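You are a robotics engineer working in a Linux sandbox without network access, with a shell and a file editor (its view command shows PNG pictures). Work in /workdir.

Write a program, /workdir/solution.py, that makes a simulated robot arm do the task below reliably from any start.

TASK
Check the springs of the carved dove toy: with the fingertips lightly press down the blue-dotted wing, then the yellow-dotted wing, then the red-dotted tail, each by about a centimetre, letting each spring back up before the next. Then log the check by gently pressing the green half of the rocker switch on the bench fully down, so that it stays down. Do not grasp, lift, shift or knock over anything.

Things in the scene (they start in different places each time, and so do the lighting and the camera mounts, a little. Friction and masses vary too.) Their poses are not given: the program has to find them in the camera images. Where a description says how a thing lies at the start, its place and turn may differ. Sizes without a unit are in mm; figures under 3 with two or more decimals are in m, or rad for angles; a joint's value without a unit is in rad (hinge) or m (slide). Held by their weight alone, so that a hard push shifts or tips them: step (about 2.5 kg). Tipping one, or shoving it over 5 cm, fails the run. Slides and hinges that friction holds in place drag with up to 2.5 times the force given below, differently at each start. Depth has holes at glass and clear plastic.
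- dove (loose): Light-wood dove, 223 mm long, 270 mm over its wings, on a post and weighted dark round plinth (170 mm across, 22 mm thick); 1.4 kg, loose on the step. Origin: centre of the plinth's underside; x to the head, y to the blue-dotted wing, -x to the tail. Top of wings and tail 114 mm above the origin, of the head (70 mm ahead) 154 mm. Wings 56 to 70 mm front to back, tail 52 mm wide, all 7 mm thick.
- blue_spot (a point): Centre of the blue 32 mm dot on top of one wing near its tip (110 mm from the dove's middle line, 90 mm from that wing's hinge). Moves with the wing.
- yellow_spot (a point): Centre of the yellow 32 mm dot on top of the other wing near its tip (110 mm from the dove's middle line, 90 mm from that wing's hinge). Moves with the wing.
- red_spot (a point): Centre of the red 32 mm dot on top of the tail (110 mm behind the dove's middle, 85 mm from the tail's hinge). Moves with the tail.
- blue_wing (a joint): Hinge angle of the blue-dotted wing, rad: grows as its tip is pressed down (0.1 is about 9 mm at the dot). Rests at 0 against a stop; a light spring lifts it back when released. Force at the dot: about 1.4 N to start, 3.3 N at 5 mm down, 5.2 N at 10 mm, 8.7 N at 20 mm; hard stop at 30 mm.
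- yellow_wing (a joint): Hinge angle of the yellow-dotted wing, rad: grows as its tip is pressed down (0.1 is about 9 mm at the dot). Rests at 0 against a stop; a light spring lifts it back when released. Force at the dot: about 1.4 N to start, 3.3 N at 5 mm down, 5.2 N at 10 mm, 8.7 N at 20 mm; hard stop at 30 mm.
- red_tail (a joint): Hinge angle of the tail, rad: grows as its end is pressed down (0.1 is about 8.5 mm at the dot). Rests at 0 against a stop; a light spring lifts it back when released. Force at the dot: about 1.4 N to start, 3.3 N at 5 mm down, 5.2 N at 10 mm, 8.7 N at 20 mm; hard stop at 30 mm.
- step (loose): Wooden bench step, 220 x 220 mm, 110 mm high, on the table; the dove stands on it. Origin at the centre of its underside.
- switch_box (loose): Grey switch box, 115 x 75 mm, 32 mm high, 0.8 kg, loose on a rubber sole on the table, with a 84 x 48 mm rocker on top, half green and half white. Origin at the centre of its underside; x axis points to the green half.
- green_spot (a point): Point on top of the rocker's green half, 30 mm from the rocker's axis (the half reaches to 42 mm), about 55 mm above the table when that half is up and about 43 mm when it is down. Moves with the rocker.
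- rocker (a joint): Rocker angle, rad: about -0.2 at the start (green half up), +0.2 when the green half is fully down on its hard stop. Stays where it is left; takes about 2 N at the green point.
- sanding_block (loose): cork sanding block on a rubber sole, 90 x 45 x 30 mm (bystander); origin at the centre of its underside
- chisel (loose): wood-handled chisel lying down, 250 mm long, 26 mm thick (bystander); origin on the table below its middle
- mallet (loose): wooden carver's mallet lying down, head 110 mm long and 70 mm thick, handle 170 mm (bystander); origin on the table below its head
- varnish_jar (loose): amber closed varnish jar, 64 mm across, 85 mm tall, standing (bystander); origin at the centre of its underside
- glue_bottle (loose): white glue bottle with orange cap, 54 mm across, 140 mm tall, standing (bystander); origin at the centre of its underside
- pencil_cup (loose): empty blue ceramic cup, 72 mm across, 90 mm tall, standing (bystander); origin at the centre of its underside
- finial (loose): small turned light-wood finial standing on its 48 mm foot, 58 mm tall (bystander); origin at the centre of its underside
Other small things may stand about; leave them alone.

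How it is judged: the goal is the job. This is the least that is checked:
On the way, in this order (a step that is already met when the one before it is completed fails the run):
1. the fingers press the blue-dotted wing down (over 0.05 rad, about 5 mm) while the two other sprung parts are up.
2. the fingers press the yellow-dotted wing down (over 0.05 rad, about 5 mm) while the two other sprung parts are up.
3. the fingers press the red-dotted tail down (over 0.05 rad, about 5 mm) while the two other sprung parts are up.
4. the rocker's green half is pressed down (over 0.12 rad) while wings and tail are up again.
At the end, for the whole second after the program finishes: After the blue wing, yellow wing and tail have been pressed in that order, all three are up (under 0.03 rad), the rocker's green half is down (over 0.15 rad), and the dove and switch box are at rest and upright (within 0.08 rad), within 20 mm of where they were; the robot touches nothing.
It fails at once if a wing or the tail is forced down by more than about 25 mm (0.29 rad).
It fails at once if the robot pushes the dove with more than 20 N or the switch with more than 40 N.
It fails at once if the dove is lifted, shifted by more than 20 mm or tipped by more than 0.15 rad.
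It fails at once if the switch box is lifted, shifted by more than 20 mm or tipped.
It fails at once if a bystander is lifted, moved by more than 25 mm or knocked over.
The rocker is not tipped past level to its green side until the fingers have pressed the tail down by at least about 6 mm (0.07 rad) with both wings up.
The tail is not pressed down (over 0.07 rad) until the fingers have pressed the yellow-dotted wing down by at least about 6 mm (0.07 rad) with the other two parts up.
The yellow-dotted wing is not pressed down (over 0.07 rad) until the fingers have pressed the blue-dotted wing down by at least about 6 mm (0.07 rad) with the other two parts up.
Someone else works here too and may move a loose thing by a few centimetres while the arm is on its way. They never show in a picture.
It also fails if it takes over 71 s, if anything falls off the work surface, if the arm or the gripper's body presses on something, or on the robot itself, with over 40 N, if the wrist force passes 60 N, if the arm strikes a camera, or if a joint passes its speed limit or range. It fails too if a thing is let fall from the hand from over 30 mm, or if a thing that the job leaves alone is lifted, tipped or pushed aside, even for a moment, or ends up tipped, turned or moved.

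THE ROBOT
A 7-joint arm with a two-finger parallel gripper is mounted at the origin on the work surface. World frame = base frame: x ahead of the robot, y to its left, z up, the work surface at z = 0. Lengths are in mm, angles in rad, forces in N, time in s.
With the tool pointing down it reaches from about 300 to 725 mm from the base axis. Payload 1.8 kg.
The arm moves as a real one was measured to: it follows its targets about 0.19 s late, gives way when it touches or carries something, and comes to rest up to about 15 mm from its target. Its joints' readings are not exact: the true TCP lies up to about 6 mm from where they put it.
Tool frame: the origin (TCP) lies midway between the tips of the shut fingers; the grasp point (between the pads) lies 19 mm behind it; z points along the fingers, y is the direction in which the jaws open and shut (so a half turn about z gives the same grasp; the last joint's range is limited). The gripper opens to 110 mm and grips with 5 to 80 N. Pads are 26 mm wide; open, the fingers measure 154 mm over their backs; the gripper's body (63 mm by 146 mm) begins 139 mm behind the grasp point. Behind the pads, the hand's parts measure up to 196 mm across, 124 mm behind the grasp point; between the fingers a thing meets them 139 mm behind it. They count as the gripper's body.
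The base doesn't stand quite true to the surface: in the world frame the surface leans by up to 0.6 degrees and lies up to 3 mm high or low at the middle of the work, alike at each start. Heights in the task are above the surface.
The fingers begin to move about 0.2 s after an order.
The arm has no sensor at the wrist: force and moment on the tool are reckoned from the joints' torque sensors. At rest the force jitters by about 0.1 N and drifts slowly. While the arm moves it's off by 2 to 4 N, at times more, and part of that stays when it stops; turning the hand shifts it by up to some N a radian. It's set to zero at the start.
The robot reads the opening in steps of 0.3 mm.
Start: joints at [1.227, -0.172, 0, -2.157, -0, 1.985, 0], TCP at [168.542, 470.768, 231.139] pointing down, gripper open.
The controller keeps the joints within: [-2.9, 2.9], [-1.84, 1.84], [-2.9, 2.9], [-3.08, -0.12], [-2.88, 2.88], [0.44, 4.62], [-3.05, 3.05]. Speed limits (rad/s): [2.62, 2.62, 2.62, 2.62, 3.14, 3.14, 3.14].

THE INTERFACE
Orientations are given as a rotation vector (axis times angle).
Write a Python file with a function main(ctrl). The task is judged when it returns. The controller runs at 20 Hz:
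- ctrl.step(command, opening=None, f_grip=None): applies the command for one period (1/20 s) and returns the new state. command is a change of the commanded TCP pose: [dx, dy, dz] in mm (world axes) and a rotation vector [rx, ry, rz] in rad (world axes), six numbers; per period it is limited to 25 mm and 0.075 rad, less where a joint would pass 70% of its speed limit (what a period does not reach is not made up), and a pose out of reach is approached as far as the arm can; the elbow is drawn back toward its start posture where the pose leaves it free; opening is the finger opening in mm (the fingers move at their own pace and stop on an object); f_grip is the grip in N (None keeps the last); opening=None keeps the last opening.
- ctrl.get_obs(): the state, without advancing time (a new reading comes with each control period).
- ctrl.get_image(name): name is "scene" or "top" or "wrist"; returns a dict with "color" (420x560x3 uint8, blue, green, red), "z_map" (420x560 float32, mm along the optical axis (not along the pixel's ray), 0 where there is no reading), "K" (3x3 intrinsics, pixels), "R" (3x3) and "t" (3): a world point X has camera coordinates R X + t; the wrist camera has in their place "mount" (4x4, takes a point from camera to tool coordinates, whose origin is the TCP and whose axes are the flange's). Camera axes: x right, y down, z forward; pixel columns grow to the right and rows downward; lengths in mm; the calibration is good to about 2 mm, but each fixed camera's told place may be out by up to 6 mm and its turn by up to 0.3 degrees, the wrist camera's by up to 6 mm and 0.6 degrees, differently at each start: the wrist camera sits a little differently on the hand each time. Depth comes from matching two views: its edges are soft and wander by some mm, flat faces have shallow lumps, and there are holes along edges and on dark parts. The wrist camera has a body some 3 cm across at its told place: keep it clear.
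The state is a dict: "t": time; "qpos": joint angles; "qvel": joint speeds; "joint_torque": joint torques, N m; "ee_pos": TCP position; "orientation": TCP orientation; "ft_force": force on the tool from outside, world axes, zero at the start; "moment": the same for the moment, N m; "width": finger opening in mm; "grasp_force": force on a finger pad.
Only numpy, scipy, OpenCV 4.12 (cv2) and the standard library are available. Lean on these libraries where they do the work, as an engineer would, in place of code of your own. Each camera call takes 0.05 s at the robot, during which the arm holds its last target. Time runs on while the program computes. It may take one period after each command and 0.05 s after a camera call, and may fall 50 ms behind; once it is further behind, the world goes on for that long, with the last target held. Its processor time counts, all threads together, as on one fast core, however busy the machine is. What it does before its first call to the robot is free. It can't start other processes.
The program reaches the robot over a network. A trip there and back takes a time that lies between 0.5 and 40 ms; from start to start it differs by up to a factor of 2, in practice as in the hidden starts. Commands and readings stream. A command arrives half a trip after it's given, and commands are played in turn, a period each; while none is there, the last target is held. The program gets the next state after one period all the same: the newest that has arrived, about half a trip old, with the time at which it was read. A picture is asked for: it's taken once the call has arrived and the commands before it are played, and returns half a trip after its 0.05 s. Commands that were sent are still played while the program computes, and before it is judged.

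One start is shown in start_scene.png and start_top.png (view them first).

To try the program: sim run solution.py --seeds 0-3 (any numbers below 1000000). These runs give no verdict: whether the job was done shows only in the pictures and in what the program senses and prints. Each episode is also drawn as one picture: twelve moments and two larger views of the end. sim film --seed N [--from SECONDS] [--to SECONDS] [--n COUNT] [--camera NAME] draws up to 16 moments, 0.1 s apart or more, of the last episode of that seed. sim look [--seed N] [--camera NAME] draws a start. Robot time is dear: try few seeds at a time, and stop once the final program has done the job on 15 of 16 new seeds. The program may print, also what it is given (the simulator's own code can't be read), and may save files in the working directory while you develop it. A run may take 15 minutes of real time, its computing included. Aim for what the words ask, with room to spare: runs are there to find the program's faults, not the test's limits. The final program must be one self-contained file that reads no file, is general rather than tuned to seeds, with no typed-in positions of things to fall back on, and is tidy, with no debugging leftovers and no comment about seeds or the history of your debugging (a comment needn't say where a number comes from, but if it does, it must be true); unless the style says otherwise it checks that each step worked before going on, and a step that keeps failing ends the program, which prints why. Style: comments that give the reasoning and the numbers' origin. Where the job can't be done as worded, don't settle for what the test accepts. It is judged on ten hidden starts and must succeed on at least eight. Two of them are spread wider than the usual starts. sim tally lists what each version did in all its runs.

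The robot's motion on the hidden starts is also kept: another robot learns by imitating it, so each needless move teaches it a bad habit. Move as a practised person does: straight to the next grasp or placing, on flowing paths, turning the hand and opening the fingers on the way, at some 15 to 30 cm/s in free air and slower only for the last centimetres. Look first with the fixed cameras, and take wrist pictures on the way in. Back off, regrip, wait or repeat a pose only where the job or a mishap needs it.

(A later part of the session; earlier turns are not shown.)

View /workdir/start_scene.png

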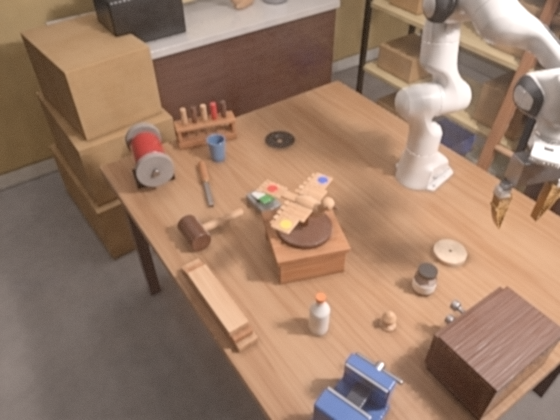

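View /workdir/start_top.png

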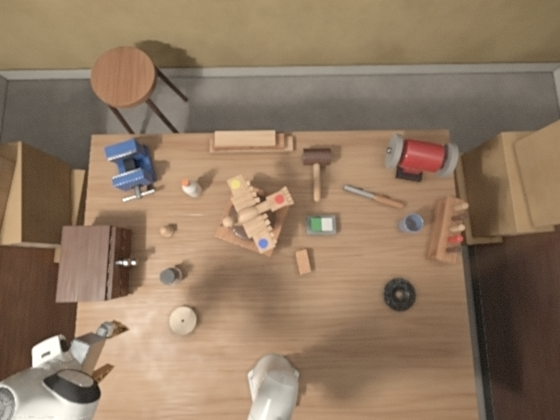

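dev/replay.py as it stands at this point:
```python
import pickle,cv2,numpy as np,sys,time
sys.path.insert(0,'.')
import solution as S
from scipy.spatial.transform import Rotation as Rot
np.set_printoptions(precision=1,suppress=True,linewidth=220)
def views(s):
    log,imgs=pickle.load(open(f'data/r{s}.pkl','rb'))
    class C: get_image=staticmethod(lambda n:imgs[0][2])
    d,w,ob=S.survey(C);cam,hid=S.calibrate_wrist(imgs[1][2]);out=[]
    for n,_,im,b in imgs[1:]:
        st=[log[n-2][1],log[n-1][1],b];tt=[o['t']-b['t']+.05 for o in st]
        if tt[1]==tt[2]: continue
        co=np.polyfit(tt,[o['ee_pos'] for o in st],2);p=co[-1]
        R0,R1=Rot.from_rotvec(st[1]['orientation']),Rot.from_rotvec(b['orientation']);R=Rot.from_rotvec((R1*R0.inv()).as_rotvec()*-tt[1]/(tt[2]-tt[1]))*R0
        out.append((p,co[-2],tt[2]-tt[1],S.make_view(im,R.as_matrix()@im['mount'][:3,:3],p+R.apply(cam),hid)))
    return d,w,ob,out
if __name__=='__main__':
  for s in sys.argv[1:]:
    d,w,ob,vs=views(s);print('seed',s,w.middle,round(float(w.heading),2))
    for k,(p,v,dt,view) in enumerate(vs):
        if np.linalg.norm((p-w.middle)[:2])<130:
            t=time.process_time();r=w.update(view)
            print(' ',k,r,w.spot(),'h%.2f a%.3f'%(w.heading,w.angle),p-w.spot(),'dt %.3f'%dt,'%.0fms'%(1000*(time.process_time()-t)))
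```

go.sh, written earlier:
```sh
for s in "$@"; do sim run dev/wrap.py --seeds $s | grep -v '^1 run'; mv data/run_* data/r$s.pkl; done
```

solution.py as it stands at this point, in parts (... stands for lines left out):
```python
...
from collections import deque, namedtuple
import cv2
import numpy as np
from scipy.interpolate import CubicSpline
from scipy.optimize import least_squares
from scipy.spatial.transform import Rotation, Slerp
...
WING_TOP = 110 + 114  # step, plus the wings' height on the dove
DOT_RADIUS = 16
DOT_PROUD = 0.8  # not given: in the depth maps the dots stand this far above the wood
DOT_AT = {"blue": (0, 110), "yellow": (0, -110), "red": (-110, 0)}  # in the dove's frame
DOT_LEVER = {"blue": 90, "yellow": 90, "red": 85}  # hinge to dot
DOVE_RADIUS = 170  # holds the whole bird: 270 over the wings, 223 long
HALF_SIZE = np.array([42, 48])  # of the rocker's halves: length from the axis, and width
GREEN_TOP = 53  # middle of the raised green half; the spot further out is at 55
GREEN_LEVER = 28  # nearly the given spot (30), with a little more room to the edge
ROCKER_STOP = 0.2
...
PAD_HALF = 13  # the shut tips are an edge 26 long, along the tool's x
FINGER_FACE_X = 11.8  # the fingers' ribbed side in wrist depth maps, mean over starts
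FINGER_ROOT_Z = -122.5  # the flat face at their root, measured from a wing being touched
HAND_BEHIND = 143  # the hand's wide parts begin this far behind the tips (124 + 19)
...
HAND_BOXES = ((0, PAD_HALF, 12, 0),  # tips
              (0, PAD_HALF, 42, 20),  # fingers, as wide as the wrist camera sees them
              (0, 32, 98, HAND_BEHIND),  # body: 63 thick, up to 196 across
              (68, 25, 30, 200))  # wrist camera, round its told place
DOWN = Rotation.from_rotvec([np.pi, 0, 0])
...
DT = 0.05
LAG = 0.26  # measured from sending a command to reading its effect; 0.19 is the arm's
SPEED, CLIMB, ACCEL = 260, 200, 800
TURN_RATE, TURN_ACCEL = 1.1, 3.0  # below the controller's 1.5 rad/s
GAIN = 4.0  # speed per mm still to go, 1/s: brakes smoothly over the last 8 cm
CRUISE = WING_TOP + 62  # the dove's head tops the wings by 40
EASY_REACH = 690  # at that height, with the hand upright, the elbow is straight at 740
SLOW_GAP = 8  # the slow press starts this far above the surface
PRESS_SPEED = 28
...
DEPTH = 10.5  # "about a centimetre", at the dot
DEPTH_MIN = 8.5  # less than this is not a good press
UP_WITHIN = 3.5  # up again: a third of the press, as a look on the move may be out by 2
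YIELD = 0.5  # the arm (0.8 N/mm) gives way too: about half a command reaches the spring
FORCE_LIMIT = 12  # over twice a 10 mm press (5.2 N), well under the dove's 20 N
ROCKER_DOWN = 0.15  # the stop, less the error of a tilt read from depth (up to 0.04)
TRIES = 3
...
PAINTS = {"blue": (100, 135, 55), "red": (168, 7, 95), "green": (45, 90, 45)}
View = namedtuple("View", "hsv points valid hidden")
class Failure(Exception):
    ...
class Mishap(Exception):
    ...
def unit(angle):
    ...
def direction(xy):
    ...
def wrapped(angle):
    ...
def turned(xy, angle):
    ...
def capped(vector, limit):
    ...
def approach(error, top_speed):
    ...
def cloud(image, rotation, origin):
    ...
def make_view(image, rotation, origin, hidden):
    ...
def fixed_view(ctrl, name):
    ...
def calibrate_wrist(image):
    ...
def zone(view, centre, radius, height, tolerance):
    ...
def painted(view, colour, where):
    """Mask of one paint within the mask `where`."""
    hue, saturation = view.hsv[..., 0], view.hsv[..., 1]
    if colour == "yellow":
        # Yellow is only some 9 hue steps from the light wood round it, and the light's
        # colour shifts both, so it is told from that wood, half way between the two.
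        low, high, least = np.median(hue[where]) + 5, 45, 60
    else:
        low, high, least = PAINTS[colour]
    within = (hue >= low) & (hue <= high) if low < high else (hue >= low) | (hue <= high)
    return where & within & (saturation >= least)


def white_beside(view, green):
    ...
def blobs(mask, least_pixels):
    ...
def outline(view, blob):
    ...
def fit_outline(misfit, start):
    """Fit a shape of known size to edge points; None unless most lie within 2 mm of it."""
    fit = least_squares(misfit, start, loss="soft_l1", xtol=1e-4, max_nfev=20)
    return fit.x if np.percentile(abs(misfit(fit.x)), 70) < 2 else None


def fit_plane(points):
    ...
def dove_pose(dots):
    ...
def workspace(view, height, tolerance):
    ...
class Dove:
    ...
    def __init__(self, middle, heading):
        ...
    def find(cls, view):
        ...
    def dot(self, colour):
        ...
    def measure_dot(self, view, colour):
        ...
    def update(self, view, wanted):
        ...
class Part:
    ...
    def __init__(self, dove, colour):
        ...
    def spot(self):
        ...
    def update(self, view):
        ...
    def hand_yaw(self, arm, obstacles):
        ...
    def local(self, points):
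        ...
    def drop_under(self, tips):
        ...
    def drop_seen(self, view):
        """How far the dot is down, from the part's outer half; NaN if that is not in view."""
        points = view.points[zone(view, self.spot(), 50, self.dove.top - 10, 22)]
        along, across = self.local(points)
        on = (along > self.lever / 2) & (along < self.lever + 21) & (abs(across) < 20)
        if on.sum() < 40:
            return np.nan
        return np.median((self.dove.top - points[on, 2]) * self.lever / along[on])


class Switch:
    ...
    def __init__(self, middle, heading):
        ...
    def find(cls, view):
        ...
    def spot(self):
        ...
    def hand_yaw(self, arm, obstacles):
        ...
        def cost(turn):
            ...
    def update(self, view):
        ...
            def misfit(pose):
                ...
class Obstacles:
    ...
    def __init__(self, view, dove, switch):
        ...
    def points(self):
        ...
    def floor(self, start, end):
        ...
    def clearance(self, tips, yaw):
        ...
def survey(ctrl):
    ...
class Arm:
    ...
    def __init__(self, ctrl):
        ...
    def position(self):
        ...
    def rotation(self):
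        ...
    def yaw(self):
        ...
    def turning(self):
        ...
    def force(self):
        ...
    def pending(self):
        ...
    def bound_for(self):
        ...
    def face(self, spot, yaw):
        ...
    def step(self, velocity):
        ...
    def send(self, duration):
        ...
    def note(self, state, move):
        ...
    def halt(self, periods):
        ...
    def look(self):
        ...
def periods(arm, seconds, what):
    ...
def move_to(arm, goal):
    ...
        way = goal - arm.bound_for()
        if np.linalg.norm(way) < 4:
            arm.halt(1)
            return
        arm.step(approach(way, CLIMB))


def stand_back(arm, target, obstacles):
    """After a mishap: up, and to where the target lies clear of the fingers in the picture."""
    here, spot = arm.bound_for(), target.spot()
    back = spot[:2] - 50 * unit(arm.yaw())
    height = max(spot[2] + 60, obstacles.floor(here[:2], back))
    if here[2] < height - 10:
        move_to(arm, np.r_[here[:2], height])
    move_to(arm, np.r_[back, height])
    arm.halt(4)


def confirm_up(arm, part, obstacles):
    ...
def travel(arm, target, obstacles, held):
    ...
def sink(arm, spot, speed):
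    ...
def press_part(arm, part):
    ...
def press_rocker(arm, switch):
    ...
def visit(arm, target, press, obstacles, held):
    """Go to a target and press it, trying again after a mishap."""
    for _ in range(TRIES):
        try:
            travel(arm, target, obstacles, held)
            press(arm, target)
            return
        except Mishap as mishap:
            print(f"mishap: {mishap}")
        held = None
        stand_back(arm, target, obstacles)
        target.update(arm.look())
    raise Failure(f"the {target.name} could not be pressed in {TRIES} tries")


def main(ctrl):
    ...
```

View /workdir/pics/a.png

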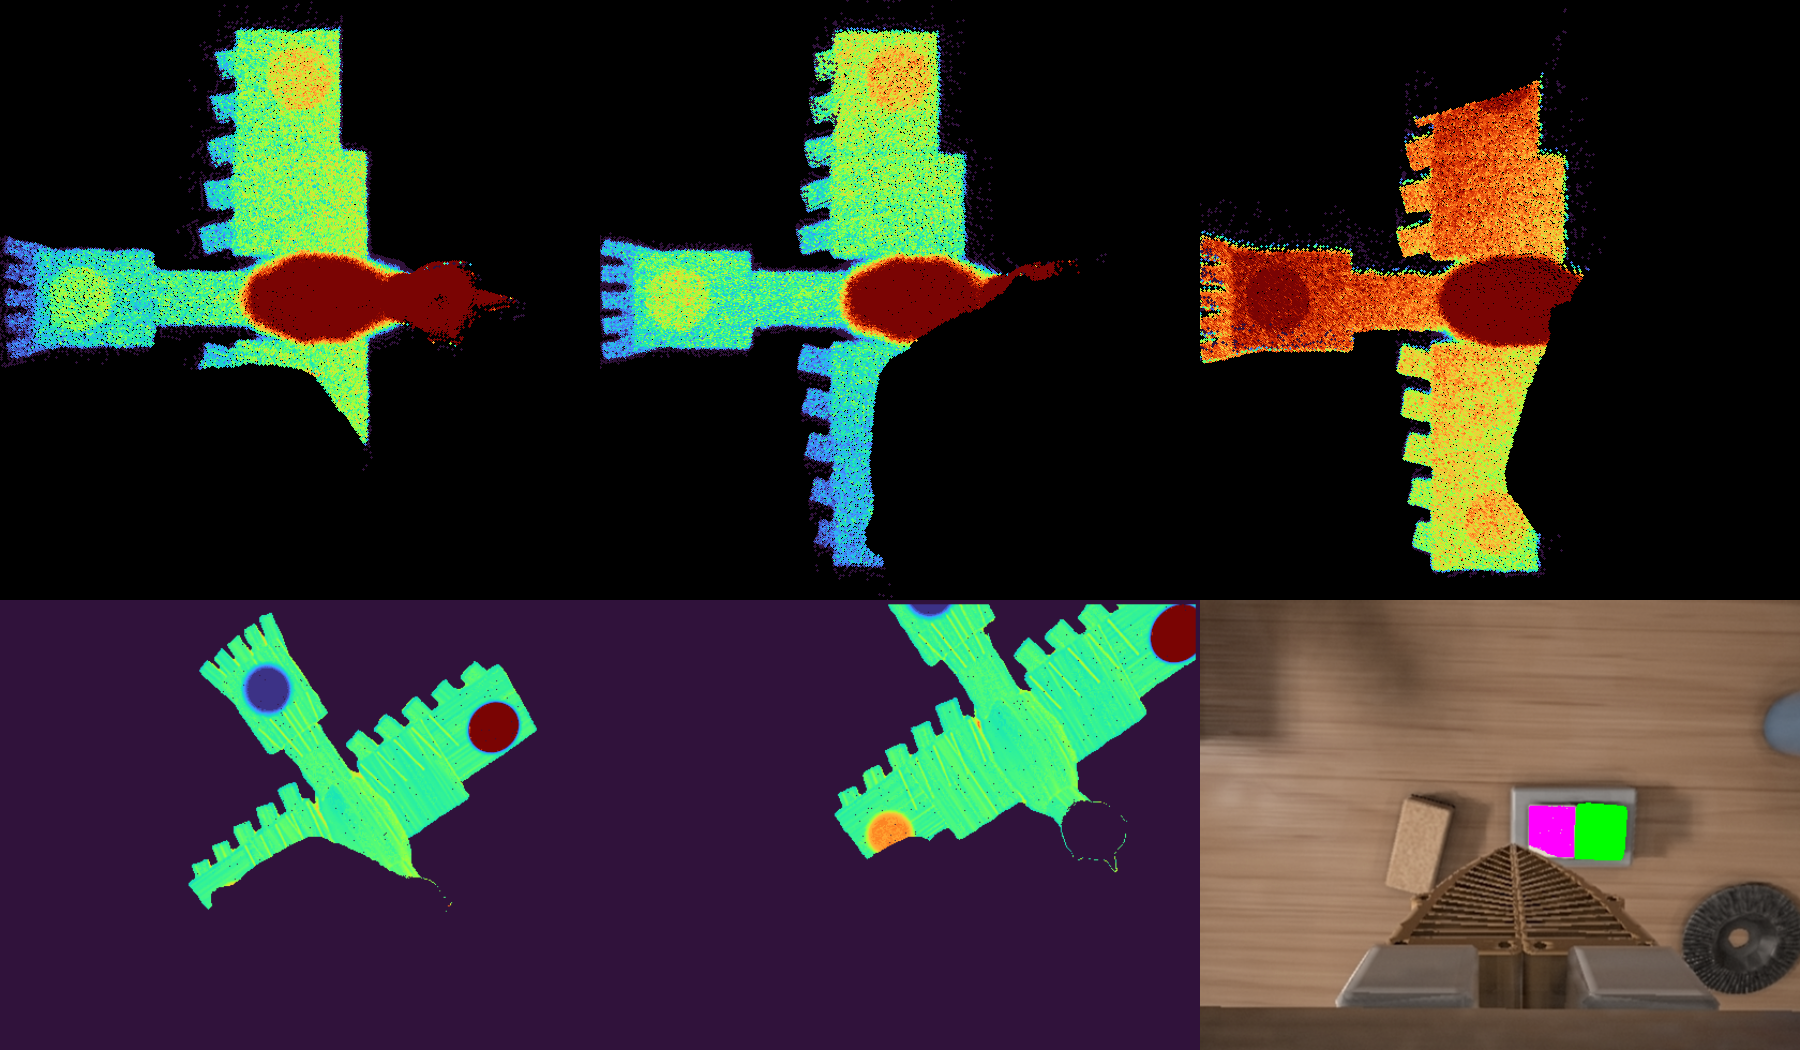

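```bash
cd /workdir; sed -i 's/np.median(hue\[where\]) + 5, 45, 60/np.median(hue[where]) + 3, 45, 60/' solution.py; cat > dev/a11.py <<'E'
import sys;sys.path[:0]=['.','dev']
from replay import *
from scipy.optimize import least_squares
res=[]
def fo(misfit,start):
    fit=least_squares(misfit,start,loss="soft_l1",xtol=1e-4,max_nfev=20);r=np.percentile(abs(misfit(fit.x)),70)
    res.append(f"{'S' if len(start)==3 else 'd'}{r:.1f}/{fit.nfev}");return fit.x if r<2 else None
S.fit_outline=fo
for s in sys.argv[1:]:
    d,w,ob,vs=views(s);res.clear()
    for k,(p,v,dt,view) in enumerate(vs):
        if np.linalg.norm((p-w.middle)[:2])<130: w.update(view)
        elif p[2]>250: d.update(view,'blue')
    print(s,' '.join(res))
E
python3 dev/a11.py 0 1 3 6 8 10 12 13 1008
```

```text
0 d1.2/3 d0.5/3 d0.6/7 d0.6/3 d1.0/3 d0.4/3 d0.9/5 d0.2/11 d0.3/2 d0.9/3 d0.3/3 d1.0/3 d0.3/8 S1.2/4 S1.5/8 S0.9/17
1 d1.5/3 d1.0/6 d1.2/7 d1.2/3 d0.4/3 d0.6/9 d0.4/3 d0.3/10 d1.1/3 d0.3/3 d0.3/10 d1.4/3 d0.3/6 S0.8/14 S0.8/17 S0.9/12 S0.8/11 S0.6/19 S0.7/10 S0.5/8 S1.3/4 S1.4/4 S1.0/9 S1.0/15
3 d1.3/3 d0.6/6 d0.4/3 d1.4/6 d0.5/9 d0.4/3 d1.1/3 d0.3/3 d1.0/6 d0.5/6 d0.3/12 d1.1/3 d0.3/3 d1.2/3 d0.2/5 S1.1/9 S0.8/8 S0.7/14
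6 d1.3/3 d1.2/6 d1.1/3 d0.4/3 d0.4/11 d0.4/3 d0.6/6 d0.2/3 d0.3/9 d0.8/3 d0.3/5 S1.6/5 S0.7/12 S1.2/20
8 d1.3/3 d0.8/8 d1.3/3 d0.4/3 d0.3/8 d0.5/3 d0.4/9 d0.3/3 d0.8/8 d1.1/3 d0.3/8 S2.8/3 S2.8/4 S1.6/10 S1.5/9 S0.9/10
10 d1.4/3 d1.0/8 d0.3/3 d0.8/2 d0.5/3 d0.4/10 d0.5/5 d0.9/3 d0.8/3 d0.3/5 S1.1/4 S1.2/9 S0.9/13
12 d0.9/3 d1.4/3 d0.3/3 d0.7/8 d1.6/4 d0.3/3 d0.9/3 d0.8/6 d0.2/3 d0.5/11 d0.9/5 d0.3/7 d1.0/3 d0.3/3 d1.0/3 d0.2/8 S0.6/18 S1.2/10
13 d1.3/3 d0.8/3 d0.3/9 d0.5/10 d0.5/12 d0.3/3 d1.3/3 d0.7/3 d0.3/3 d0.6/10 d0.6/6 d0.4/3 d1.2/3 d0.4/8 d0.3/3 d0.6/5 d0.2/8 d0.5/5 d0.3/12 S1.6/5 S0.7/10 S1.1/13
1008 d1.4/2 d0.5/7 d0.6/6 d0.6/8 d1.4/3 d0.5/3 d0.3/11 d0.6/3 d0.5/8 d0.3/3 d0.5/5 d1.2/3 d0.2/5 d1.1/3 d0.3/4 S2.4/11 S2.4/11 S1.6/7 S1.2/12 S1.4/11 S1.0/13
```

```bash
cd /workdir; python3 - <<'E'
s=open('solution.py').read()
def rep(a,b):
    global s
    assert s.count(a)==1,a
    s=s.replace(a,b)
rep('''    """Fit a shape of known size to edge points; None unless most lie within 2 mm of it."""''','''    """Fit a shape of known size to edge points; None unless most of them lie on it.

    3 mm is allowed, because a picture taken on the move blurs an edge by up to 2.5.
    """''')
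rep("70) < 2 else None","70) < 3 else None")
rep('''        # Yellow is only some 9 hue steps from the light wood round it, and the light's
        # colour shifts both, so it is told from that wood, half way between the two.''','''        # Yellow is only 5 to 10 hue steps from the light wood round it, and the light's
        # colour shifts both, so it is told from that wood, whose own hue varies by 1.''')
rep('''        return np.median((self.dove.top - points[on, 2]) * self.lever / along[on])''','''        on &= along >= np.median(along[on])  # the further out, the less an error is magnified
        return np.median((self.dove.top - points[on, 2]) * self.lever / along[on])''')
rep("        stand_back(arm, target, obstacles)\n        target.update(arm.look())\n","        stand_back(arm, target, obstacles)\n")
open('solution.py','w').write(s)
E
cat solution.py; awk 'length>100' solution.py
```

```bash
cd /workdir; sh dev/go.sh 2 5 7 14 2>&1 | grep -v 'seen\|drawn'
```

```text
"""Check the dove's three springs with the shut fingertips, then press the rocker switch.

The fixed cameras find the dove and the switch. On the way to each, the wrist camera
measures the target again relative to the fingertips, which removes the errors of the
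cameras and of the joint readings and notices a thing that was moved. The arm is soft
and late, so it is steered by its measured position. Every press and every spring-back
is checked in a wrist picture. Units: mm, rad, N, s.
"""
from collections import deque, namedtuple

import cv2
import numpy as np
from scipy.interpolate import CubicSpline
from scipy.optimize import least_squares
from scipy.spatial.transform import Rotation, Slerp

cv2.setNumThreads(1)  # processor time counts over all threads, so more gain nothing

# ---- The things, from the task's description ----
WING_TOP = 110 + 114  # step, plus the wings' height on the dove
DOT_RADIUS = 16
DOT_PROUD = 0.8  # not given: in the depth maps the dots stand this far above the wood
DOT_AT = {"blue": (0, 110), "yellow": (0, -110), "red": (-110, 0)}  # in the dove's frame
DOT_LEVER = {"blue": 90, "yellow": 90, "red": 85}  # hinge to dot
DOVE_RADIUS = 170  # holds the whole bird: 270 over the wings, 223 long
HALF_SIZE = np.array([42, 48])  # of the rocker's halves: length from the axis, and width
GREEN_TOP = 53  # middle of the raised green half; the spot further out is at 55
GREEN_LEVER = 28  # nearly the given spot (30), with a little more room to the edge
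ROCKER_STOP = 0.2

# ---- The hand ----
PAD_HALF = 13  # the shut tips are an edge 26 long, along the tool's x
FINGER_FACE_X = 11.8  # the fingers' ribbed side in wrist depth maps, mean over starts
FINGER_ROOT_Z = -122.5  # the flat face at their root, measured from a wing being touched
HAND_BEHIND = 143  # the hand's wide parts begin this far behind the tips (124 + 19)
# Boxes that hold the shut hand: (middle x, half x, half y, start behind the tips).
HAND_BOXES = ((0, PAD_HALF, 12, 0),  # tips
              (0, PAD_HALF, 42, 20),  # fingers, as wide as the wrist camera sees them
              (0, 32, 98, HAND_BEHIND),  # body: 63 thick, up to 196 across
              (68, 25, 30, 200))  # wrist camera, round its told place
DOWN = Rotation.from_rotvec([np.pi, 0, 0])

# ---- Motion ----
DT = 0.05
LAG = 0.26  # measured from sending a command to reading its effect; 0.19 is the arm's
SPEED, CLIMB, ACCEL = 260, 200, 800
TURN_RATE, TURN_ACCEL = 1.1, 3.0  # below the controller's 1.5 rad/s
GAIN = 4.0  # speed per mm still to go, 1/s: brakes smoothly over the last 8 cm
CRUISE = WING_TOP + 62  # the dove's head tops the wings by 40
EASY_REACH = 690  # at that height, with the hand upright, the elbow is straight at 740
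SLOW_GAP = 8  # the slow press starts this far above the surface
PRESS_SPEED = 28

# ---- Pressing ----
DEPTH = 10.5  # "about a centimetre", at the dot
DEPTH_MIN = 8.5  # less than this is not a good press
UP_WITHIN = 3.5  # up again: a third of the press, as a look on the move may be out by 2
YIELD = 0.5  # the arm (0.8 N/mm) gives way too: about half a command reaches the spring
FORCE_LIMIT = 12  # over twice a 10 mm press (5.2 N), well under the dove's 20 N
ROCKER_DOWN = 0.15  # the stop, less the error of a tilt read from depth (up to 0.04)
TRIES = 3

# Hue (0..180) and least saturation of the paints, wide round what the cameras show.
PAINTS = {"blue": (100, 135, 55), "red": (168, 7, 95), "green": (45, 90, 45)}

View = namedtuple("View", "hsv points valid hidden")


class Failure(Exception):
    """The job cannot go on."""


class Mishap(Exception):
    """A try went wrong; another may work."""


def unit(angle):
    return np.array([np.cos(angle), np.sin(angle)])


def direction(xy):
    return np.arctan2(xy[1], xy[0])


def wrapped(angle):
    return (angle + np.pi) % (2 * np.pi) - np.pi


def turned(xy, angle):
    c, s = unit(angle)
    return np.asarray(xy) @ np.array([[c, s], [-s, c]])


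def capped(vector, limit):
    return vector * min(1.0, limit / max(np.linalg.norm(vector), 1e-9))


def approach(error, top_speed):
    """Velocity that closes an error: top speed when far, easing off when near."""
    size = max(np.linalg.norm(error), 1e-9)
    return error / size * top_speed * np.tanh(GAIN * size / top_speed)


# ======================================================================== seeing

def cloud(image, rotation, origin):
    """Every pixel's 3D point, in the frame in which the camera has the given pose."""
    z = image["z_map"]
    v, u = np.indices(z.shape, np.float32)
    to_frame = np.c_[rotation @ np.linalg.inv(image["K"]), origin]
    return cv2.transform(cv2.merge([u * z, v * z, z]), to_frame)


def make_view(image, rotation, origin, hidden):
    hsv = cv2.cvtColor(cv2.blur(image["color"], (2, 2)), cv2.COLOR_BGR2HSV)
    return View(hsv, cloud(image, rotation, origin), (image["z_map"] > 0) & ~hidden, hidden)


def fixed_view(ctrl, name):
    image = ctrl.get_image(name)
    rotation = np.asarray(image["R"]).T
    return make_view(image, rotation, -rotation @ image["t"], np.zeros(image["z_map"].shape, bool))


def calibrate_wrist(image):
    """The wrist camera's true place on the hand, and the pixels that the hand hides.

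    The told place may be 6 mm out, too much for a 10 mm press. But the camera sees the
    shut fingers, whose place in the tool frame is known: their side gives x, their
    symmetry y, and the face at their root z.
    """
    mount = np.asarray(image["mount"])
    x, y, z = cv2.split(cloud(image, mount[:3, :3], mount[:3, 3]))
    hand = (image["z_map"] > 0) & (z < 8)
    side = hand & (z > -75) & (z < -30)
    if side.sum() < 500:
        raise Failure("the wrist camera does not see the fingers")
    face = np.median(x[side])
    middle = np.mean(np.percentile(y[side & (abs(x - face) < 3)], [3, 97]))
    root = hand & (abs(y - middle) < 8) & (x < face - 4) & (abs(z - FINGER_ROOT_Z) < 12)
    error = np.array([face - FINGER_FACE_X, middle, np.median(z[root]) - FINGER_ROOT_Z])

    # The mask is grown by the width of the depth map's soft edges, and takes in the
    # picture's border: an outline that ends at either is not the thing's own.
    mask = cv2.morphologyEx(hand.astype(np.uint8), cv2.MORPH_CLOSE, np.ones((5, 5)))
    mask[[0, -1]] = mask[:, [0, -1]] = 1
    return mount[:3, 3] - error, cv2.dilate(mask, np.ones((7, 7))) > 0


def zone(view, centre, radius, height, tolerance):
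    """Mask of the pixels in a flat, upright box round a place."""
    middle, half = np.r_[centre[:2], height], np.array([radius, radius, tolerance], float)
    return (cv2.inRange(view.points, middle - half, middle + half) > 0) & view.valid


def painted(view, colour, where):
    """Mask of one paint within the mask `where`."""
    hue, saturation = view.hsv[..., 0], view.hsv[..., 1]
    if colour == "yellow":
        # Yellow is only 5 to 10 hue steps from the light wood round it, and the light's
        # colour shifts both, so it is told from that wood, whose own hue varies by 1.
        low, high, least = np.median(hue[where]) + 3, 45, 60
    else:
        low, high, least = PAINTS[colour]
    within = (hue >= low) & (hue <= high) if low < high else (hue >= low) | (hue <= high)
    return where & within & (saturation >= least)


def white_beside(view, green):
    """Mask of the rocker's white half. It outshines the green one; the grey box does not."""
    middle = view.points[green].mean(0)
    return (zone(view, middle, 85, middle[2], 22) & (view.hsv[..., 1] < 45)
            & (view.hsv[..., 2] > 1.15 * np.median(view.hsv[green, 2])))


def blobs(mask, least_pixels):
    """The masks of the few largest patches, largest first, with depth holes filled."""
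    mask = cv2.morphologyEx(mask.astype(np.uint8), cv2.MORPH_CLOSE, np.ones((3, 3)))
    _, labels, stats, _ = cv2.connectedComponentsWithStats(mask)
    areas = stats[1:, cv2.CC_STAT_AREA]
    return [labels == i + 1 for i in np.argsort(-areas)[:4] if areas[i] >= least_pixels]


def outline(view, blob):
    """World xy of a patch's own edge, leaving out where the hand cuts it off."""
    contours, _ = cv2.findContours(blob.astype(np.uint8), cv2.RETR_EXTERNAL, cv2.CHAIN_APPROX_NONE)
    u, v = max(contours, key=len)[:, 0].T
    cut = cv2.dilate(view.hidden.astype(np.uint8), np.ones((3, 3)))[v, u] > 0
    return view.points[v, u, :2][view.valid[v, u] & ~cut].astype(float)


def fit_outline(misfit, start):
    """Fit a shape of known size to edge points; None unless most of them lie on it.

    3 mm is allowed, because a picture taken on the move blurs an edge by up to 2.5.
    """
    fit = least_squares(misfit, start, loss="soft_l1", xtol=1e-4, max_nfev=20)
    return fit.x if np.percentile(abs(misfit(fit.x)), 70) < 3 else None


def fit_plane(points):
    """Middle and slope (dz/dx, dz/dy) of a flat face, refitted without stray points."""
    keep = np.ones(len(points), bool)
    for _ in range(3):
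        middle = points[keep].mean(0)
        offset = points - middle
        slope = np.linalg.lstsq(offset[keep, :2], offset[keep, 2], rcond=None)[0]
        miss = abs(offset[:, 2] - offset[:, :2] @ slope)
        keep = miss <= 2.5 * np.median(miss)
    return middle, slope


def dove_pose(dots):
    """Middle, heading and worst misfit of the dove that best fits two or three dots."""
    model = np.array([DOT_AT[colour] for colour in dots], float)
    seen = np.array([point[:2] for point in dots.values()], float)
    m, s = model - model.mean(0), seen - seen.mean(0)
    heading = np.arctan2(np.sum(m[:, 0] * s[:, 1] - m[:, 1] * s[:, 0]), np.sum(m * s))
    misfit = np.linalg.norm(turned(m, heading) - s, axis=1).max()
    return seen.mean(0) - turned(model.mean(0), heading), heading, misfit


def workspace(view, height, tolerance):
    """Pixels at a height, on the part of the bench that the arm can reach."""
    return zone(view, (0, 0), 800, height, tolerance) & (view.points[..., 0] > 0)


class Dove:
    """Where the dove stands. Its wings and tail are `Part`s."""

    def __init__(self, middle, heading):
        self.middle, self.heading = middle, heading
        self.top = WING_TOP

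    @classmethod
    def find(cls, view):
        """From a fixed camera, by blue and red: from so far, yellow is lost in the wood."""
        level = workspace(view, WING_TOP, 25)
        blues, reds = ([np.median(view.points[blob & level], axis=0)
                        for blob in blobs(painted(view, colour, level), 4)]
                       for colour in ("blue", "red"))
        poses = [dove_pose({"blue": blue, "red": red}) for blue in blues for red in reds]
        best = min(poses, key=lambda pose: pose[2], default=None)
        return cls(*best[:2]) if best is not None and best[2] < 8 else None

    def dot(self, colour):
        return self.middle + turned(DOT_AT[colour], self.heading)

    def measure_dot(self, view, colour):
        """A dot's centre in a wrist view. A circle fit finds it even when half hidden."""
        near = zone(view, self.dot(colour), 110, self.top, 15)  # it may have been moved
        if not near.any():
            return None
        for blob in blobs(painted(view, colour, near), 100):
            edge, inside = outline(view, blob), view.points[blob & near].mean(0)
            if len(edge) < 30:  # under a quarter of the rim
                continue
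            centre = fit_outline(lambda c: np.linalg.norm(edge - c, axis=1) - DOT_RADIUS,
                                 inside[:2].astype(float))
            if centre is not None:
                return np.r_[centre, inside[2]]
        return None

    def update(self, view, wanted):
        """Correct the pose from a wrist view; True if that fixes the wanted dot's place."""
        dots = {colour: self.measure_dot(view, colour) for colour in DOT_AT}
        dots = {colour: point for colour, point in dots.items() if point is not None}
        if len(dots) >= 2:
            middle, heading, misfit = dove_pose(dots)
            if misfit > 5:
                return False
            self.middle, self.heading = middle, heading
        if dots:
            anchor = wanted if wanted in dots else next(iter(dots))
            self.middle = self.middle + dots[anchor][:2] - self.dot(anchor)
            self.top = dots[anchor][2] - DOT_PROUD
        return wanted in dots or len(dots) >= 2


class Part:
    """A wing or the tail, as a target for the fingertips."""

    def __init__(self, dove, colour):
        self.dove, self.colour, self.lever = dove, colour, DOT_LEVER[colour]
        self.name = colour + (" tail" if colour == "red" else " wing")

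    def spot(self):
        return np.r_[self.dove.dot(self.colour), self.dove.top]

    def update(self, view):
        return self.dove.update(view, self.colour)

    def hand_yaw(self, arm, obstacles):
        """One yaw for all three parts: square to the arm, the camera on the far side."""
        return direction(self.dove.middle)

    def local(self, points):
        """Points as (distance from the hinge, distance from the part's middle line)."""
        dot = self.dove.dot(self.colour)
        along, across = turned(points[..., :2] - dot, -direction(dot - self.dove.middle)).T
        return along + self.lever, across

    def drop_under(self, tips):
        """How far the dot must be down for the fingertips to be where they are."""
        along = max(self.local(tips)[0], self.lever / 2)
        return (self.dove.top - tips[2]) * self.lever / along

    def drop_seen(self, view):
        """How far the dot is down, from the part's outer half; NaN if that is not in view."""
        points = view.points[zone(view, self.spot(), 50, self.dove.top - 10, 22)]
        along, across = self.local(points)
        on = (along > self.lever / 2) & (along < self.lever + 21) & (abs(across) < 20)
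        if on.sum() < 40:
            return np.nan
        on &= along >= np.median(along[on])  # the further out, the less an error is magnified
        return np.median((self.dove.top - points[on, 2]) * self.lever / along[on])


class Switch:
    """The rocker's green half: its middle, its heading (white to green) and its tilt."""
    name = "switch"

    def __init__(self, middle, heading):
        self.middle, self.heading = middle, heading
        self.angle = -ROCKER_STOP

    @classmethod
    def find(cls, view):
        """From a fixed camera: a green patch at the rocker's height with white beside it."""
        level = workspace(view, GREEN_TOP, 20)
        for blob in blobs(painted(view, "green", level), 20):
            green = view.points[blob & level]
            middle = green.mean(0)
            if np.linalg.norm(green[:, :2] - middle[:2], axis=1).max() > 50:
                continue  # too large: the half's corners are 32 from its middle
            white = white_beside(view, blob & level)
            if white.sum() > 0.25 * len(green):
                heading = direction(middle - np.median(view.points[white], axis=0))
                return cls(np.r_[middle[:2], GREEN_TOP], heading)
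< truncated lines 340-391 >
...it, np.r_[inside[0], heading])
                if pose is not None:
                    origin, slope = fit_plane(face)
                    self.middle = np.r_[pose[:2], origin[2] + (pose[:2] - origin[:2]) @ slope]
                    self.heading = pose[2]
                    self.angle = -np.arctan(slope @ unit(self.heading))
                    return True
        return False


class Obstacles:
    """What stands high enough to meet the hand, as points from a fixed camera."""

    def __init__(self, view, dove, switch):
        high = (zone(view, dove.middle, DOVE_RADIUS, 180, 100)  # 80 to 280 high
                | zone(view, switch.middle, 250, 180, 100))
        points = view.points[::2, ::2][high[::2, ::2]].astype(float)  # some 7 mm apart
        local = turned(points[:, :2] - dove.middle, -dove.heading)
        bird = (np.linalg.norm(local, axis=1) < DOVE_RADIUS) & (points[:, 2] > WING_TOP - 25)
        self.dove, self.bird, self.rest = dove, np.c_[local, points[:, 2]][bird], points[~bird]

    def points(self):
        """The dove's points follow its latest pose."""
        xy = self.dove.middle + turned(self.bird[:, :2], self.dove.heading)
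        return np.vstack([np.c_[xy, self.bird[:, 2]], self.rest])

    def floor(self, start, end):
        """Lowest tip height at which the hand clears everything on a straight way."""
        points, way = self.points(), end - start
        share = np.clip((points[:, :2] - start) @ way / max(way @ way, 1e-9), 0, 1)
        aside = np.linalg.norm(points[:, :2] - start - np.outer(share, way), axis=1)
        # The fingers reach 42 to the side and the body 103; 20 more is kept free. The
        # 28 overhead covers the errors of the camera (6), the joints (6) and the path.
        room = np.select([aside < 62, aside < 123], [0, HAND_BEHIND], np.inf)
        return np.max(points[:, 2] + 28 - room, initial=0)

    def clearance(self, tips, yaw):
        """Least distance to the hand when it stands upright with its tips at a place."""
        offset = self.points() - tips
        x, y = turned(offset[:, :2], -yaw).T
        gaps = [np.c_[abs(x - middle) - half_x, abs(y) - half_y, behind - offset[:, 2]]
                for middle, half_x, half_y, behind in HAND_BOXES]
        return np.linalg.norm(np.maximum(gaps, 0), axis=2).min(initial=np.inf)


def survey(ctrl):
    """Find everything from above; the scene camera is asked only for what is hidden there."""
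    top = fixed_view(ctrl, "top")
    dove, switch = Dove.find(top), Switch.find(top)
    for name in ("scene", "top", "scene"):
        if dove and switch:
            break
        view = fixed_view(ctrl, name)
        dove, switch = dove or Dove.find(view), switch or Switch.find(view)
    if not (dove and switch):
        raise Failure(f"no fixed camera shows the {'switch' if dove else 'dove'}")
    return dove, switch, Obstacles(top, dove, switch)


# ======================================================================== moving

class Arm:
    """Smooth velocity control of the hand, and wrist pictures taken on the move."""

    def __init__(self, ctrl):
        self.ctrl = ctrl
        self.state = ctrl.get_obs()
        self.states = deque([self.state], maxlen=3)
        self.sent = deque([(self.state["t"], np.zeros(3))], maxlen=12)  # summed commands
        self.aim = self.rotation()  # the commanded orientation
        self.wanted = self.aim  # the orientation to turn to
        self.velocity, self.spin = np.zeros(3), np.zeros(3)
        self.owed = 0.0  # time lost to a picture, made up by the next command
        self.camera = self.hidden = None

    def position(self):
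        return np.asarray(self.state["ee_pos"])

    def rotation(self):
        return Rotation.from_rotvec(self.state["orientation"])

    def yaw(self):
        return direction(self.wanted.apply([1, 0, 0]))

    def turning(self):
        return (self.wanted * self.aim.inv()).magnitude() > 0.15

    def force(self):
        return self.state["ft_force"][2]

    def pending(self):
        """The motion that was commanded but that the arm has not made yet."""
        times, sums = zip(*self.sent)
        made = [np.interp(self.state["t"] - LAG, times, axis) for axis in np.transpose(sums)]
        return sums[-1] - made

    def bound_for(self):
        """Where the tips will come to rest. Steering this removes sag without overshoot."""
        return self.position() + self.pending()

    def face(self, spot, yaw):
        """Choose the orientation for a place: upright, but leaning out at the edge of reach.

        The flange is 350 behind the tips, so this lean keeps it within EASY_REACH.
        """
        lean = np.clip((np.linalg.norm(spot[:2]) - EASY_REACH) / 350, 0, 0.3)
        axis = np.r_[unit(direction(spot) - np.pi / 2), 0]
        self.wanted = Rotation.from_rotvec(lean * axis) * Rotation.from_euler("z", yaw) * DOWN

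    def step(self, velocity):
        """One period, changing towards a velocity and turning towards the wanted orientation."""
        self.velocity = self.velocity + capped(velocity - self.velocity, ACCEL * DT)
        spin = approach((self.wanted * self.aim.inv()).as_rotvec(), TURN_RATE)
        self.spin = self.spin + capped(spin - self.spin, TURN_ACCEL * DT)
        self.send(DT + self.owed)

    def send(self, duration):
        move = capped(self.velocity * duration, 22)  # within the limits for one period
        turn = capped(self.spin * duration, 0.07)
        self.owed = 0.0
        self.aim = Rotation.from_rotvec(turn) * self.aim
        self.note(self.ctrl.step(np.r_[move, turn], opening=0, f_grip=15), move)

    def note(self, state, move):
        if state["t"] > self.state["t"]:  # the network may deliver a reading twice
            self.states.append(state)
        self.state = state
        self.sent.append((state["t"], self.sent[-1][1] + move))

    def halt(self, periods):
        self.velocity = np.zeros(3)
        for _ in range(periods):
            self.step(np.zeros(3))

    def look(self):
        """A wrist view in world coordinates.

        The target is held for some 70 ms during a picture. Half of that way is sent
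        before it and half after, so that the arm flows through the pause.
        """
        pause = 0.07
        if self.velocity.any():
            self.send(DT + pause / 2)
        image = self.ctrl.get_image("wrist")
        self.note(self.ctrl.get_obs(), np.zeros(3))
        self.owed = pause / 2
        if self.camera is None:
            self.camera, self.hidden = calibrate_wrist(image)

        # The picture is one period older than the state that comes with it.
        times = [state["t"] for state in self.states]
        taken = max(times[-1] - DT, times[0])
        position = CubicSpline(times, [state["ee_pos"] for state in self.states])(taken)
        rotations = Rotation.from_rotvec([state["orientation"] for state in self.states])
        tool = Slerp(times, rotations)(taken)
        return make_view(image, tool.as_matrix() @ np.asarray(image["mount"])[:3, :3],
                         position + tool.apply(self.camera), self.hidden)


# ======================================================================== the job

def periods(arm, seconds, what):
    """Count control periods, and give up on a motion that takes too long."""
    end = arm.state["t"] + seconds
    while arm.state["t"] < end:
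        yield
    raise Mishap(f"{what} took too long")


def move_to(arm, goal):
    """A short straight move that ends at rest."""
    for _ in periods(arm, 4, "a short move"):
        way = goal - arm.bound_for()
        if np.linalg.norm(way) < 4:
            arm.halt(1)
            return
        arm.step(approach(way, CLIMB))


def stand_back(arm, target, obstacles):
    """After a mishap: up, and to where the target lies clear of the fingers in the picture."""
    here, spot = arm.bound_for(), target.spot()
    back = spot[:2] - 50 * unit(arm.yaw())
    height = max(spot[2] + 60, obstacles.floor(here[:2], back))
    if here[2] < height - 10:
        move_to(arm, np.r_[here[:2], height])
    move_to(arm, np.r_[back, height])
    arm.halt(4)


def confirm_up(arm, part, obstacles):
    """See that a part has sprung back. Only if in doubt, stop for a better view."""
    rest = part.dove.top
    for doubts in range(TRIES):
        if doubts:
            stand_back(arm, part, obstacles)
        view = arm.look()
        if doubts:  # the dove may have been moved, but its height is still the yardstick
            part.update(view)
            part.dove.top = rest
        drop = part.drop_seen(view)
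        if drop < UP_WITHIN:
            print(f"{part.name}: sprang back to within {abs(drop):.1f} mm")
            return
    raise Failure(f"the {part.name} was not seen to spring back")


def travel(arm, target, obstacles, held):
    """One arc from where the tips are to just above the target, looking on the way.

    `held` is the part that the tips are still holding down, if any: moving aside and
    turning set in as they rise from it. The height then follows a funnel, 10 sqrt(distance),
    that ends straight down on the target. If a picture shows the target elsewhere, the
    funnel moves with it, and the tips stay up until they are over it again.
    """
    yaw = target.hand_yaw(arm, obstacles)
    early_look, sure, misses = True, False, 0
    for _ in periods(arm, 9, f"the way to the {target.name}"):
        spot, bound = target.spot(), arm.bound_for()
        distance, gap = np.linalg.norm((spot - bound)[:2]), bound[2] - spot[2]
        if sure and distance < 8 and gap < SLOW_GAP:
            return
        if not held and arm.force() > FORCE_LIMIT:
            raise Mishap(f"the fingers met something on the way to the {target.name}")

        if held:
            if arm.position()[2] > held.spot()[2]:  # the picture comes some 10 mm higher
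                confirm_up(arm, held, obstacles)
                held = None
        elif early_look and distance < 50:  # the arm itself is still some 10 cm off
            early_look = False
            if target.update(arm.look()):
                yaw = target.hand_yaw(arm, obstacles)
        elif not sure and distance < 12 and gap < 30 and not arm.turning():
            # The last moment at which the course can change without a stop.
            seen = target.update(arm.look())
            sure = seen and np.linalg.norm(target.spot() - spot) < 10
            misses += not seen
            if misses == 2:
                raise Mishap(f"the wrist camera does not show the {target.name}")

        spot, bound = target.spot(), arm.bound_for()
        way = (spot - bound)[:2]
        distance = np.linalg.norm(way)
        # The funnel's throat has a radius of 7, well inside a dot. It leads to just under
        # the surface, so that the tips have slowed to about the speed of the press
        # when that takes over.
        height = min(CRUISE, spot[2] - 2 + 10 * np.sqrt(max(distance - 7, 0)))
        if not sure:
            height = max(height, spot[2] + 12)
        if distance > 15 or arm.turning():
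            height = max(height, obstacles.floor(bound[:2], spot[:2]))
        free = 1
        if held:
            height = max(height, held.spot()[2] + 40)
            free = np.clip((bound[2] - held.spot()[2] - 8) / 25, 0, 1)
        if free > 0:
            arm.face(spot, yaw)
        arm.step(np.r_[free * approach(way, SPEED), approach(height - bound[2], CLIMB)])


def sink(arm, spot, speed):
    """One period of pressing. Sideways errors are corrected only until the tips touch."""
    bound = arm.bound_for()
    way = (spot - bound)[:2] if bound[2] > spot[2] else np.zeros(2)
    arm.step(np.r_[approach(way, speed), -speed])


def press_part(arm, part):
    """Press a wing or the tail down by DEPTH and confirm it in a picture.

    Depth is set by position: in motion the force reading is off by as much as the
    spring's whole force, so it serves only as a guard.
    """
    spot, rest_force, goal = part.spot(), arm.force(), DEPTH
    for _ in range(2):
        for _ in periods(arm, 3, f"pressing the {part.name}"):
            if arm.force() - rest_force > FORCE_LIMIT:
                raise Mishap(f"the {part.name} does not give way")
            if part.drop_under(arm.position() + YIELD * arm.pending()) >= goal:
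                break
            sink(arm, spot, PRESS_SPEED)
        arm.halt(3)  # the arm is catching up
        drop = part.drop_seen(arm.look())
        if np.isnan(drop):
            raise Mishap(f"the {part.name} is not under the fingers")
        if drop >= DEPTH_MIN:
            print(f"{part.name}: pressed {drop:.1f} mm with {arm.force() - rest_force:.1f} N")
            return
        goal += min(DEPTH - drop, 6)  # no calibration is out by more than 6
    raise Mishap(f"the {part.name} went down by only {drop:.1f} mm")


def press_rocker(arm, switch):
    """Press the green half on to its stop, lift off, and see that it stays there."""
    spot, rest_force, drag = switch.spot(), arm.force(), 0.0
    bottom = spot[2] - GREEN_LEVER * (np.tan(ROCKER_STOP) - np.tan(switch.angle))
    for _ in periods(arm, 4, "pressing the rocker"):
        left, push = arm.position()[2] - bottom, arm.force() - rest_force
        # Friction differs (2 to 5 N), so the stop shows as a rise above the force that
        # moved the rocker. Once it moves, half speed keeps that rise to some 3 N.
        if left > 2.5:
            drag = max(drag, push)
        if push > min(drag + 2, FORCE_LIMIT):
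            break
        sink(arm, spot, PRESS_SPEED if left > 10 else PRESS_SPEED / 2)
    move_to(arm, np.r_[arm.position()[:2], spot[2] + 55])
    if not switch.update(arm.look()):
        raise Mishap("the wrist camera does not show the rocker after the press")
    if switch.angle < ROCKER_DOWN:
        raise Mishap(f"the rocker stands at {switch.angle:.2f} rad")
    print(f"switch: pressed with {push:.1f} N, green half stays down at {switch.angle:.2f} rad")


def visit(arm, target, press, obstacles, held):
    """Go to a target and press it, trying again after a mishap."""
    for _ in range(TRIES):
        try:
            travel(arm, target, obstacles, held)
            press(arm, target)
            return
        except Mishap as mishap:
            print(f"mishap: {mishap}")
        held = None
        stand_back(arm, target, obstacles)
    raise Failure(f"the {target.name} could not be pressed in {TRIES} tries")


def main(ctrl):
    try:
        dove, switch, obstacles = survey(ctrl)
        arm, held = Arm(ctrl), None
        for colour in ("blue", "yellow", "red"):
            part = Part(dove, colour)
            visit(arm, part, press_part, obstacles, held)
            held = part
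        visit(arm, switch, press_rocker, obstacles, held)
    except (Failure, Mishap) as reason:
        print(f"stopped: {reason}")
    else:
        print("done: three springs checked and the check logged")
```

```text
seed 2: ran (18.21 s)
  peaks (forces smoothed over 0.04 s; joint_speed as a share of its limit): {'wrist_N': 8.26, 'joint_speed': 0.29}
  printed:
       t=2.62 blue wing True spot[608.   25.7 230.3] moved[ 0.8 -3.7  6.3] tip[-53.2  50.9  65.9] 23ms 
       t=3.17 blue wing True spot[605.6  25.3 228.7] moved[-2.4 -0.4 -1.6] tip[-9.3  7.8 37.9] 22ms 
    blue wing: pressed 10.8 mm with 7.2 N
    blue wing: sprang back to within 1.1 mm
       t=5.95 yellow wing True spot[542.9 237.8 226.6] moved[ 1.4  2.  -2.1] tip[ 27.7 -62.5  60.6] 21ms 
       t=6.45 yellow wing True spot[543.6 238.4 227.1] moved[0.7 0.6 0.4] tip[ -4.5 -14.8  40.9] 19ms 
    yellow wing: pressed 10.1 mm with 6.1 N
    yellow wing: sprang back to within 2.2 mm
       t=9.13 red tail True spot[681.4 163.8 230.1] moved[ 0.5 -1.5  3.1] tip[-68.1  32.4  54. ] 19ms 
       t=9.58 red tail True spot[680.6 163.3 228.5] moved[-0.9 -0.5 -1.7] tip[-6.4  2.7 39.2] 17ms 
    red tail: pressed 10.3 mm with 6.7 N
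    red tail: sprang back to within 0.2 mm
       t=13.41 switch True spot[ 549.7 -278.4   59.9] moved[-4.6 -6.3  5.5] tip[ 14.8  73.2 111.2] 23ms h0.32 a-0.172
       t=14.10 switch True spot[ 549.3 -276.7   59. ] moved[-0.4  1.6 -0.9] tip[ 1.9  8.4 37.9] 21ms h0.32 a-0.174
       t=16.89 switch True spot[ 549.7 -276.9   48.4] moved[  0.4  -0.1 -10.7] tip[ 6.4  2.3 61.1] 19ms h0.30 a0.203
    switch: pressed with 6.8 N, green half stays down at 0.20 rad
    done: three springs checked and the check logged
seed 5: ran (18.27 s)
  peaks (forces smoothed over 0.04 s; joint_speed as a share of its limit): {'wrist_N': 9.84, 'joint_speed': 0.29}
  printed:
       t=2.02 blue wing True spot[577.8 222.9 229.3] moved[ 7.3 -2.2  5.3] tip[-69.1  32.8  56.9] 18ms 
       t=2.62 blue wing True spot[574.6 222.7 228.3] moved[-3.2 -0.2 -0.9] tip[-11.4   3.4  35.8] 22ms 
    blue wing: pressed 10.9 mm with 5.8 N
    blue wing: sprang back to within 0.3 mm
       t=5.55 yellow wing True spot[356.4 255.1 229.7] moved[-0.6  0.2  1.4] tip[62.4 -1.1 56.5] 20ms 
       t=6.05 yellow wing True spot[357.9 256.1 226. ] moved[ 1.5  1.  -3.7] tip[ -2.1 -11.4  40.7] 21ms 
    yellow wing: pressed 10.1 mm with 5.5 N
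    yellow wing: sprang back to within 1.1 mm
       t=8.62 red tail True spot[482.9 349.4 227.7] moved[ 0.6 -0.3  1.7] tip[-50.8 -36.2  55.7] 19ms 
       t=9.07 red tail True spot[483.1 349.2 226.6] moved[ 0.2 -0.1 -1.1] tip[-5.1 -1.7 36. ] 20ms 
    red tail: pressed 10.6 mm with 4.8 N
    red tail: sprang back to within 0.1 mm
       t=13.46 switch True spot[ 541.1 -251.2   59.9] moved[ 5.5 -4.8  5.4] tip[-22.6  78.5 105.1] 20ms h1.21 a-0.177
       t=14.10 switch True spot[ 540.9 -250.8   58.9] moved[-0.2  0.4 -0.9] tip[-1.7  9.8 41. ] 22ms h1.18 a-0.175
       t=16.95 switch True spot[ 542.  -249.8   47.7] moved[  1.    1.  -11.3] tip[ 8.9 -0.1 63.6] 19ms h1.16 a0.215
    switch: pressed with 9.1 N, green half stays down at 0.21 rad
    done: three springs checked and the check logged
seed 7: ran (17.31 s, 0.06 s of it while the program computed)
  peaks (forces smoothed over 0.04 s; joint_speed as a share of its limit): {'wrist_N': 7.11, 'joint_speed': 0.35}
  printed:
       t=2.32 blue wing True spot[481.4  32.9 229. ] moved[9.1 1.5 5. ] tip[-55.6  49.   58.8] 14ms 
       t=2.91 blue wing True spot[479.1  31.6 228.5] moved[-2.3 -1.3 -0.5] tip[-4.4  2.8 37.1] 20ms 
    blue wing: pressed 11.1 mm with 5.7 N
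    blue wing: sprang back to within 0.9 mm
       t=5.74 yellow wing True spot[699.7  57.9 228.9] moved[ 2.7 -3.7  0.5] tip[-64.5  -4.3  58.5] 18ms 
       t=6.23 yellow wing True spot[698.2  56.9 229.4] moved[-1.5 -1.   0.5] tip[-4.6  0.  35.5] 17ms 
    yellow wing: pressed 11.0 mm with 6.2 N
    yellow wing: sprang back to within 0.4 mm
       t=8.97 red tail False spot[601.7 -66.7 228.2] moved[-1.8 -0.1 -1.2] tip[51.8 45.3 55.8] 13ms 
       t=9.47 red tail True spot[600.7 -66.3 228.3] moved[-1.   0.4  0.1] tip[ 0.1  8.9 39.4] 20ms 
    red tail: pressed 9.4 mm with 4.9 N
    red tail: sprang back to within 0.7 mm
       t=12.60 switch True spot[ 518.2 -366.6   58.7] moved[-0.2 -4.8  4.2] tip[ 10.4  68.6 125.3] 17ms h0.45 a-0.188
       t=13.29 switch True spot[ 517.4 -362.4   59.4] moved[-0.8  4.2  0.8] tip[ 1.   5.2 36.6] 22ms h0.43 a-0.189
       t=15.93 switch True spot[ 519.9 -364.5   48.3] moved[  2.5  -2.1 -11.1] tip[ 6.   1.9 60.3] 19ms h0.42 a0.203
    switch: pressed with 3.8 N, green half stays down at 0.20 rad
    done: three springs checked and the check logged
seed 14: ran (16.38 s, 0.08 s of it while the program computed)
  peaks (forces smoothed over 0.04 s; joint_speed as a share of its limit): {'wrist_N': 8.26, 'joint_speed': 0.27}
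  printed:
       t=1.49 blue wing True spot[381.2 193.6 227.9] moved[10.8 -1.6  3.9] tip[-54.2  64.5  55.2] 18ms 
       t=2.17 blue wing True spot[379.2 191.7 227.4] moved[-2.  -1.8 -0.5] tip[-14.4   5.1  37.2] 16ms 
    blue wing: pressed 10.6 mm with 6.1 N
    blue wing: sprang back to within 0.5 mm
       t=4.84 yellow wing True spot[597.  153.5 229.4] moved[ 0.5 -3.8  2. ] tip[-73.8  12.2  54.9] 18ms 
       t=5.32 yellow wing True spot[596.6 152.5 228.5] moved[-0.4 -1.  -0.8] tip[-12.3   4.   37. ] 16ms 
    yellow wing: pressed 9.9 mm with 6.9 N
    yellow wing: sprang back to within 0.1 mm
       t=7.99 red tail True spot[470.1  61.  225.3] moved[-0.6 -0.1 -3.2] tip[59.9 39.5 59. ] 16ms 
       t=8.47 red tail True spot[468.3  62.3 227.1] moved[-1.8  1.2  1.8] tip[-1.9  5.  38.4] 16ms 
    red tail: pressed 10.1 mm with 6.1 N
    red tail: sprang back to within 1.6 mm
       t=11.53 switch True spot[ 575.7 -216.2   58.5] moved[  9.1 -10.6   4.1] tip[-43.3  77.5 131. ] 15ms h1.49 a-0.188
       t=12.26 switch True spot[ 574.  -214.2   58.4] moved[-1.7  2.  -0.1] tip[-2.4  6.6 40.7] 20ms h1.50 a-0.186
       t=14.99 switch True spot[ 574.9 -212.4   47.9] moved[  0.9   1.7 -10.5] tip[ 8.7 -0.7 61.3] 22ms h1.45 a0.209
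    switch: pressed with 7.3 N, green half stays down at 0.21 rad
    done: three springs checked and the check logged
```

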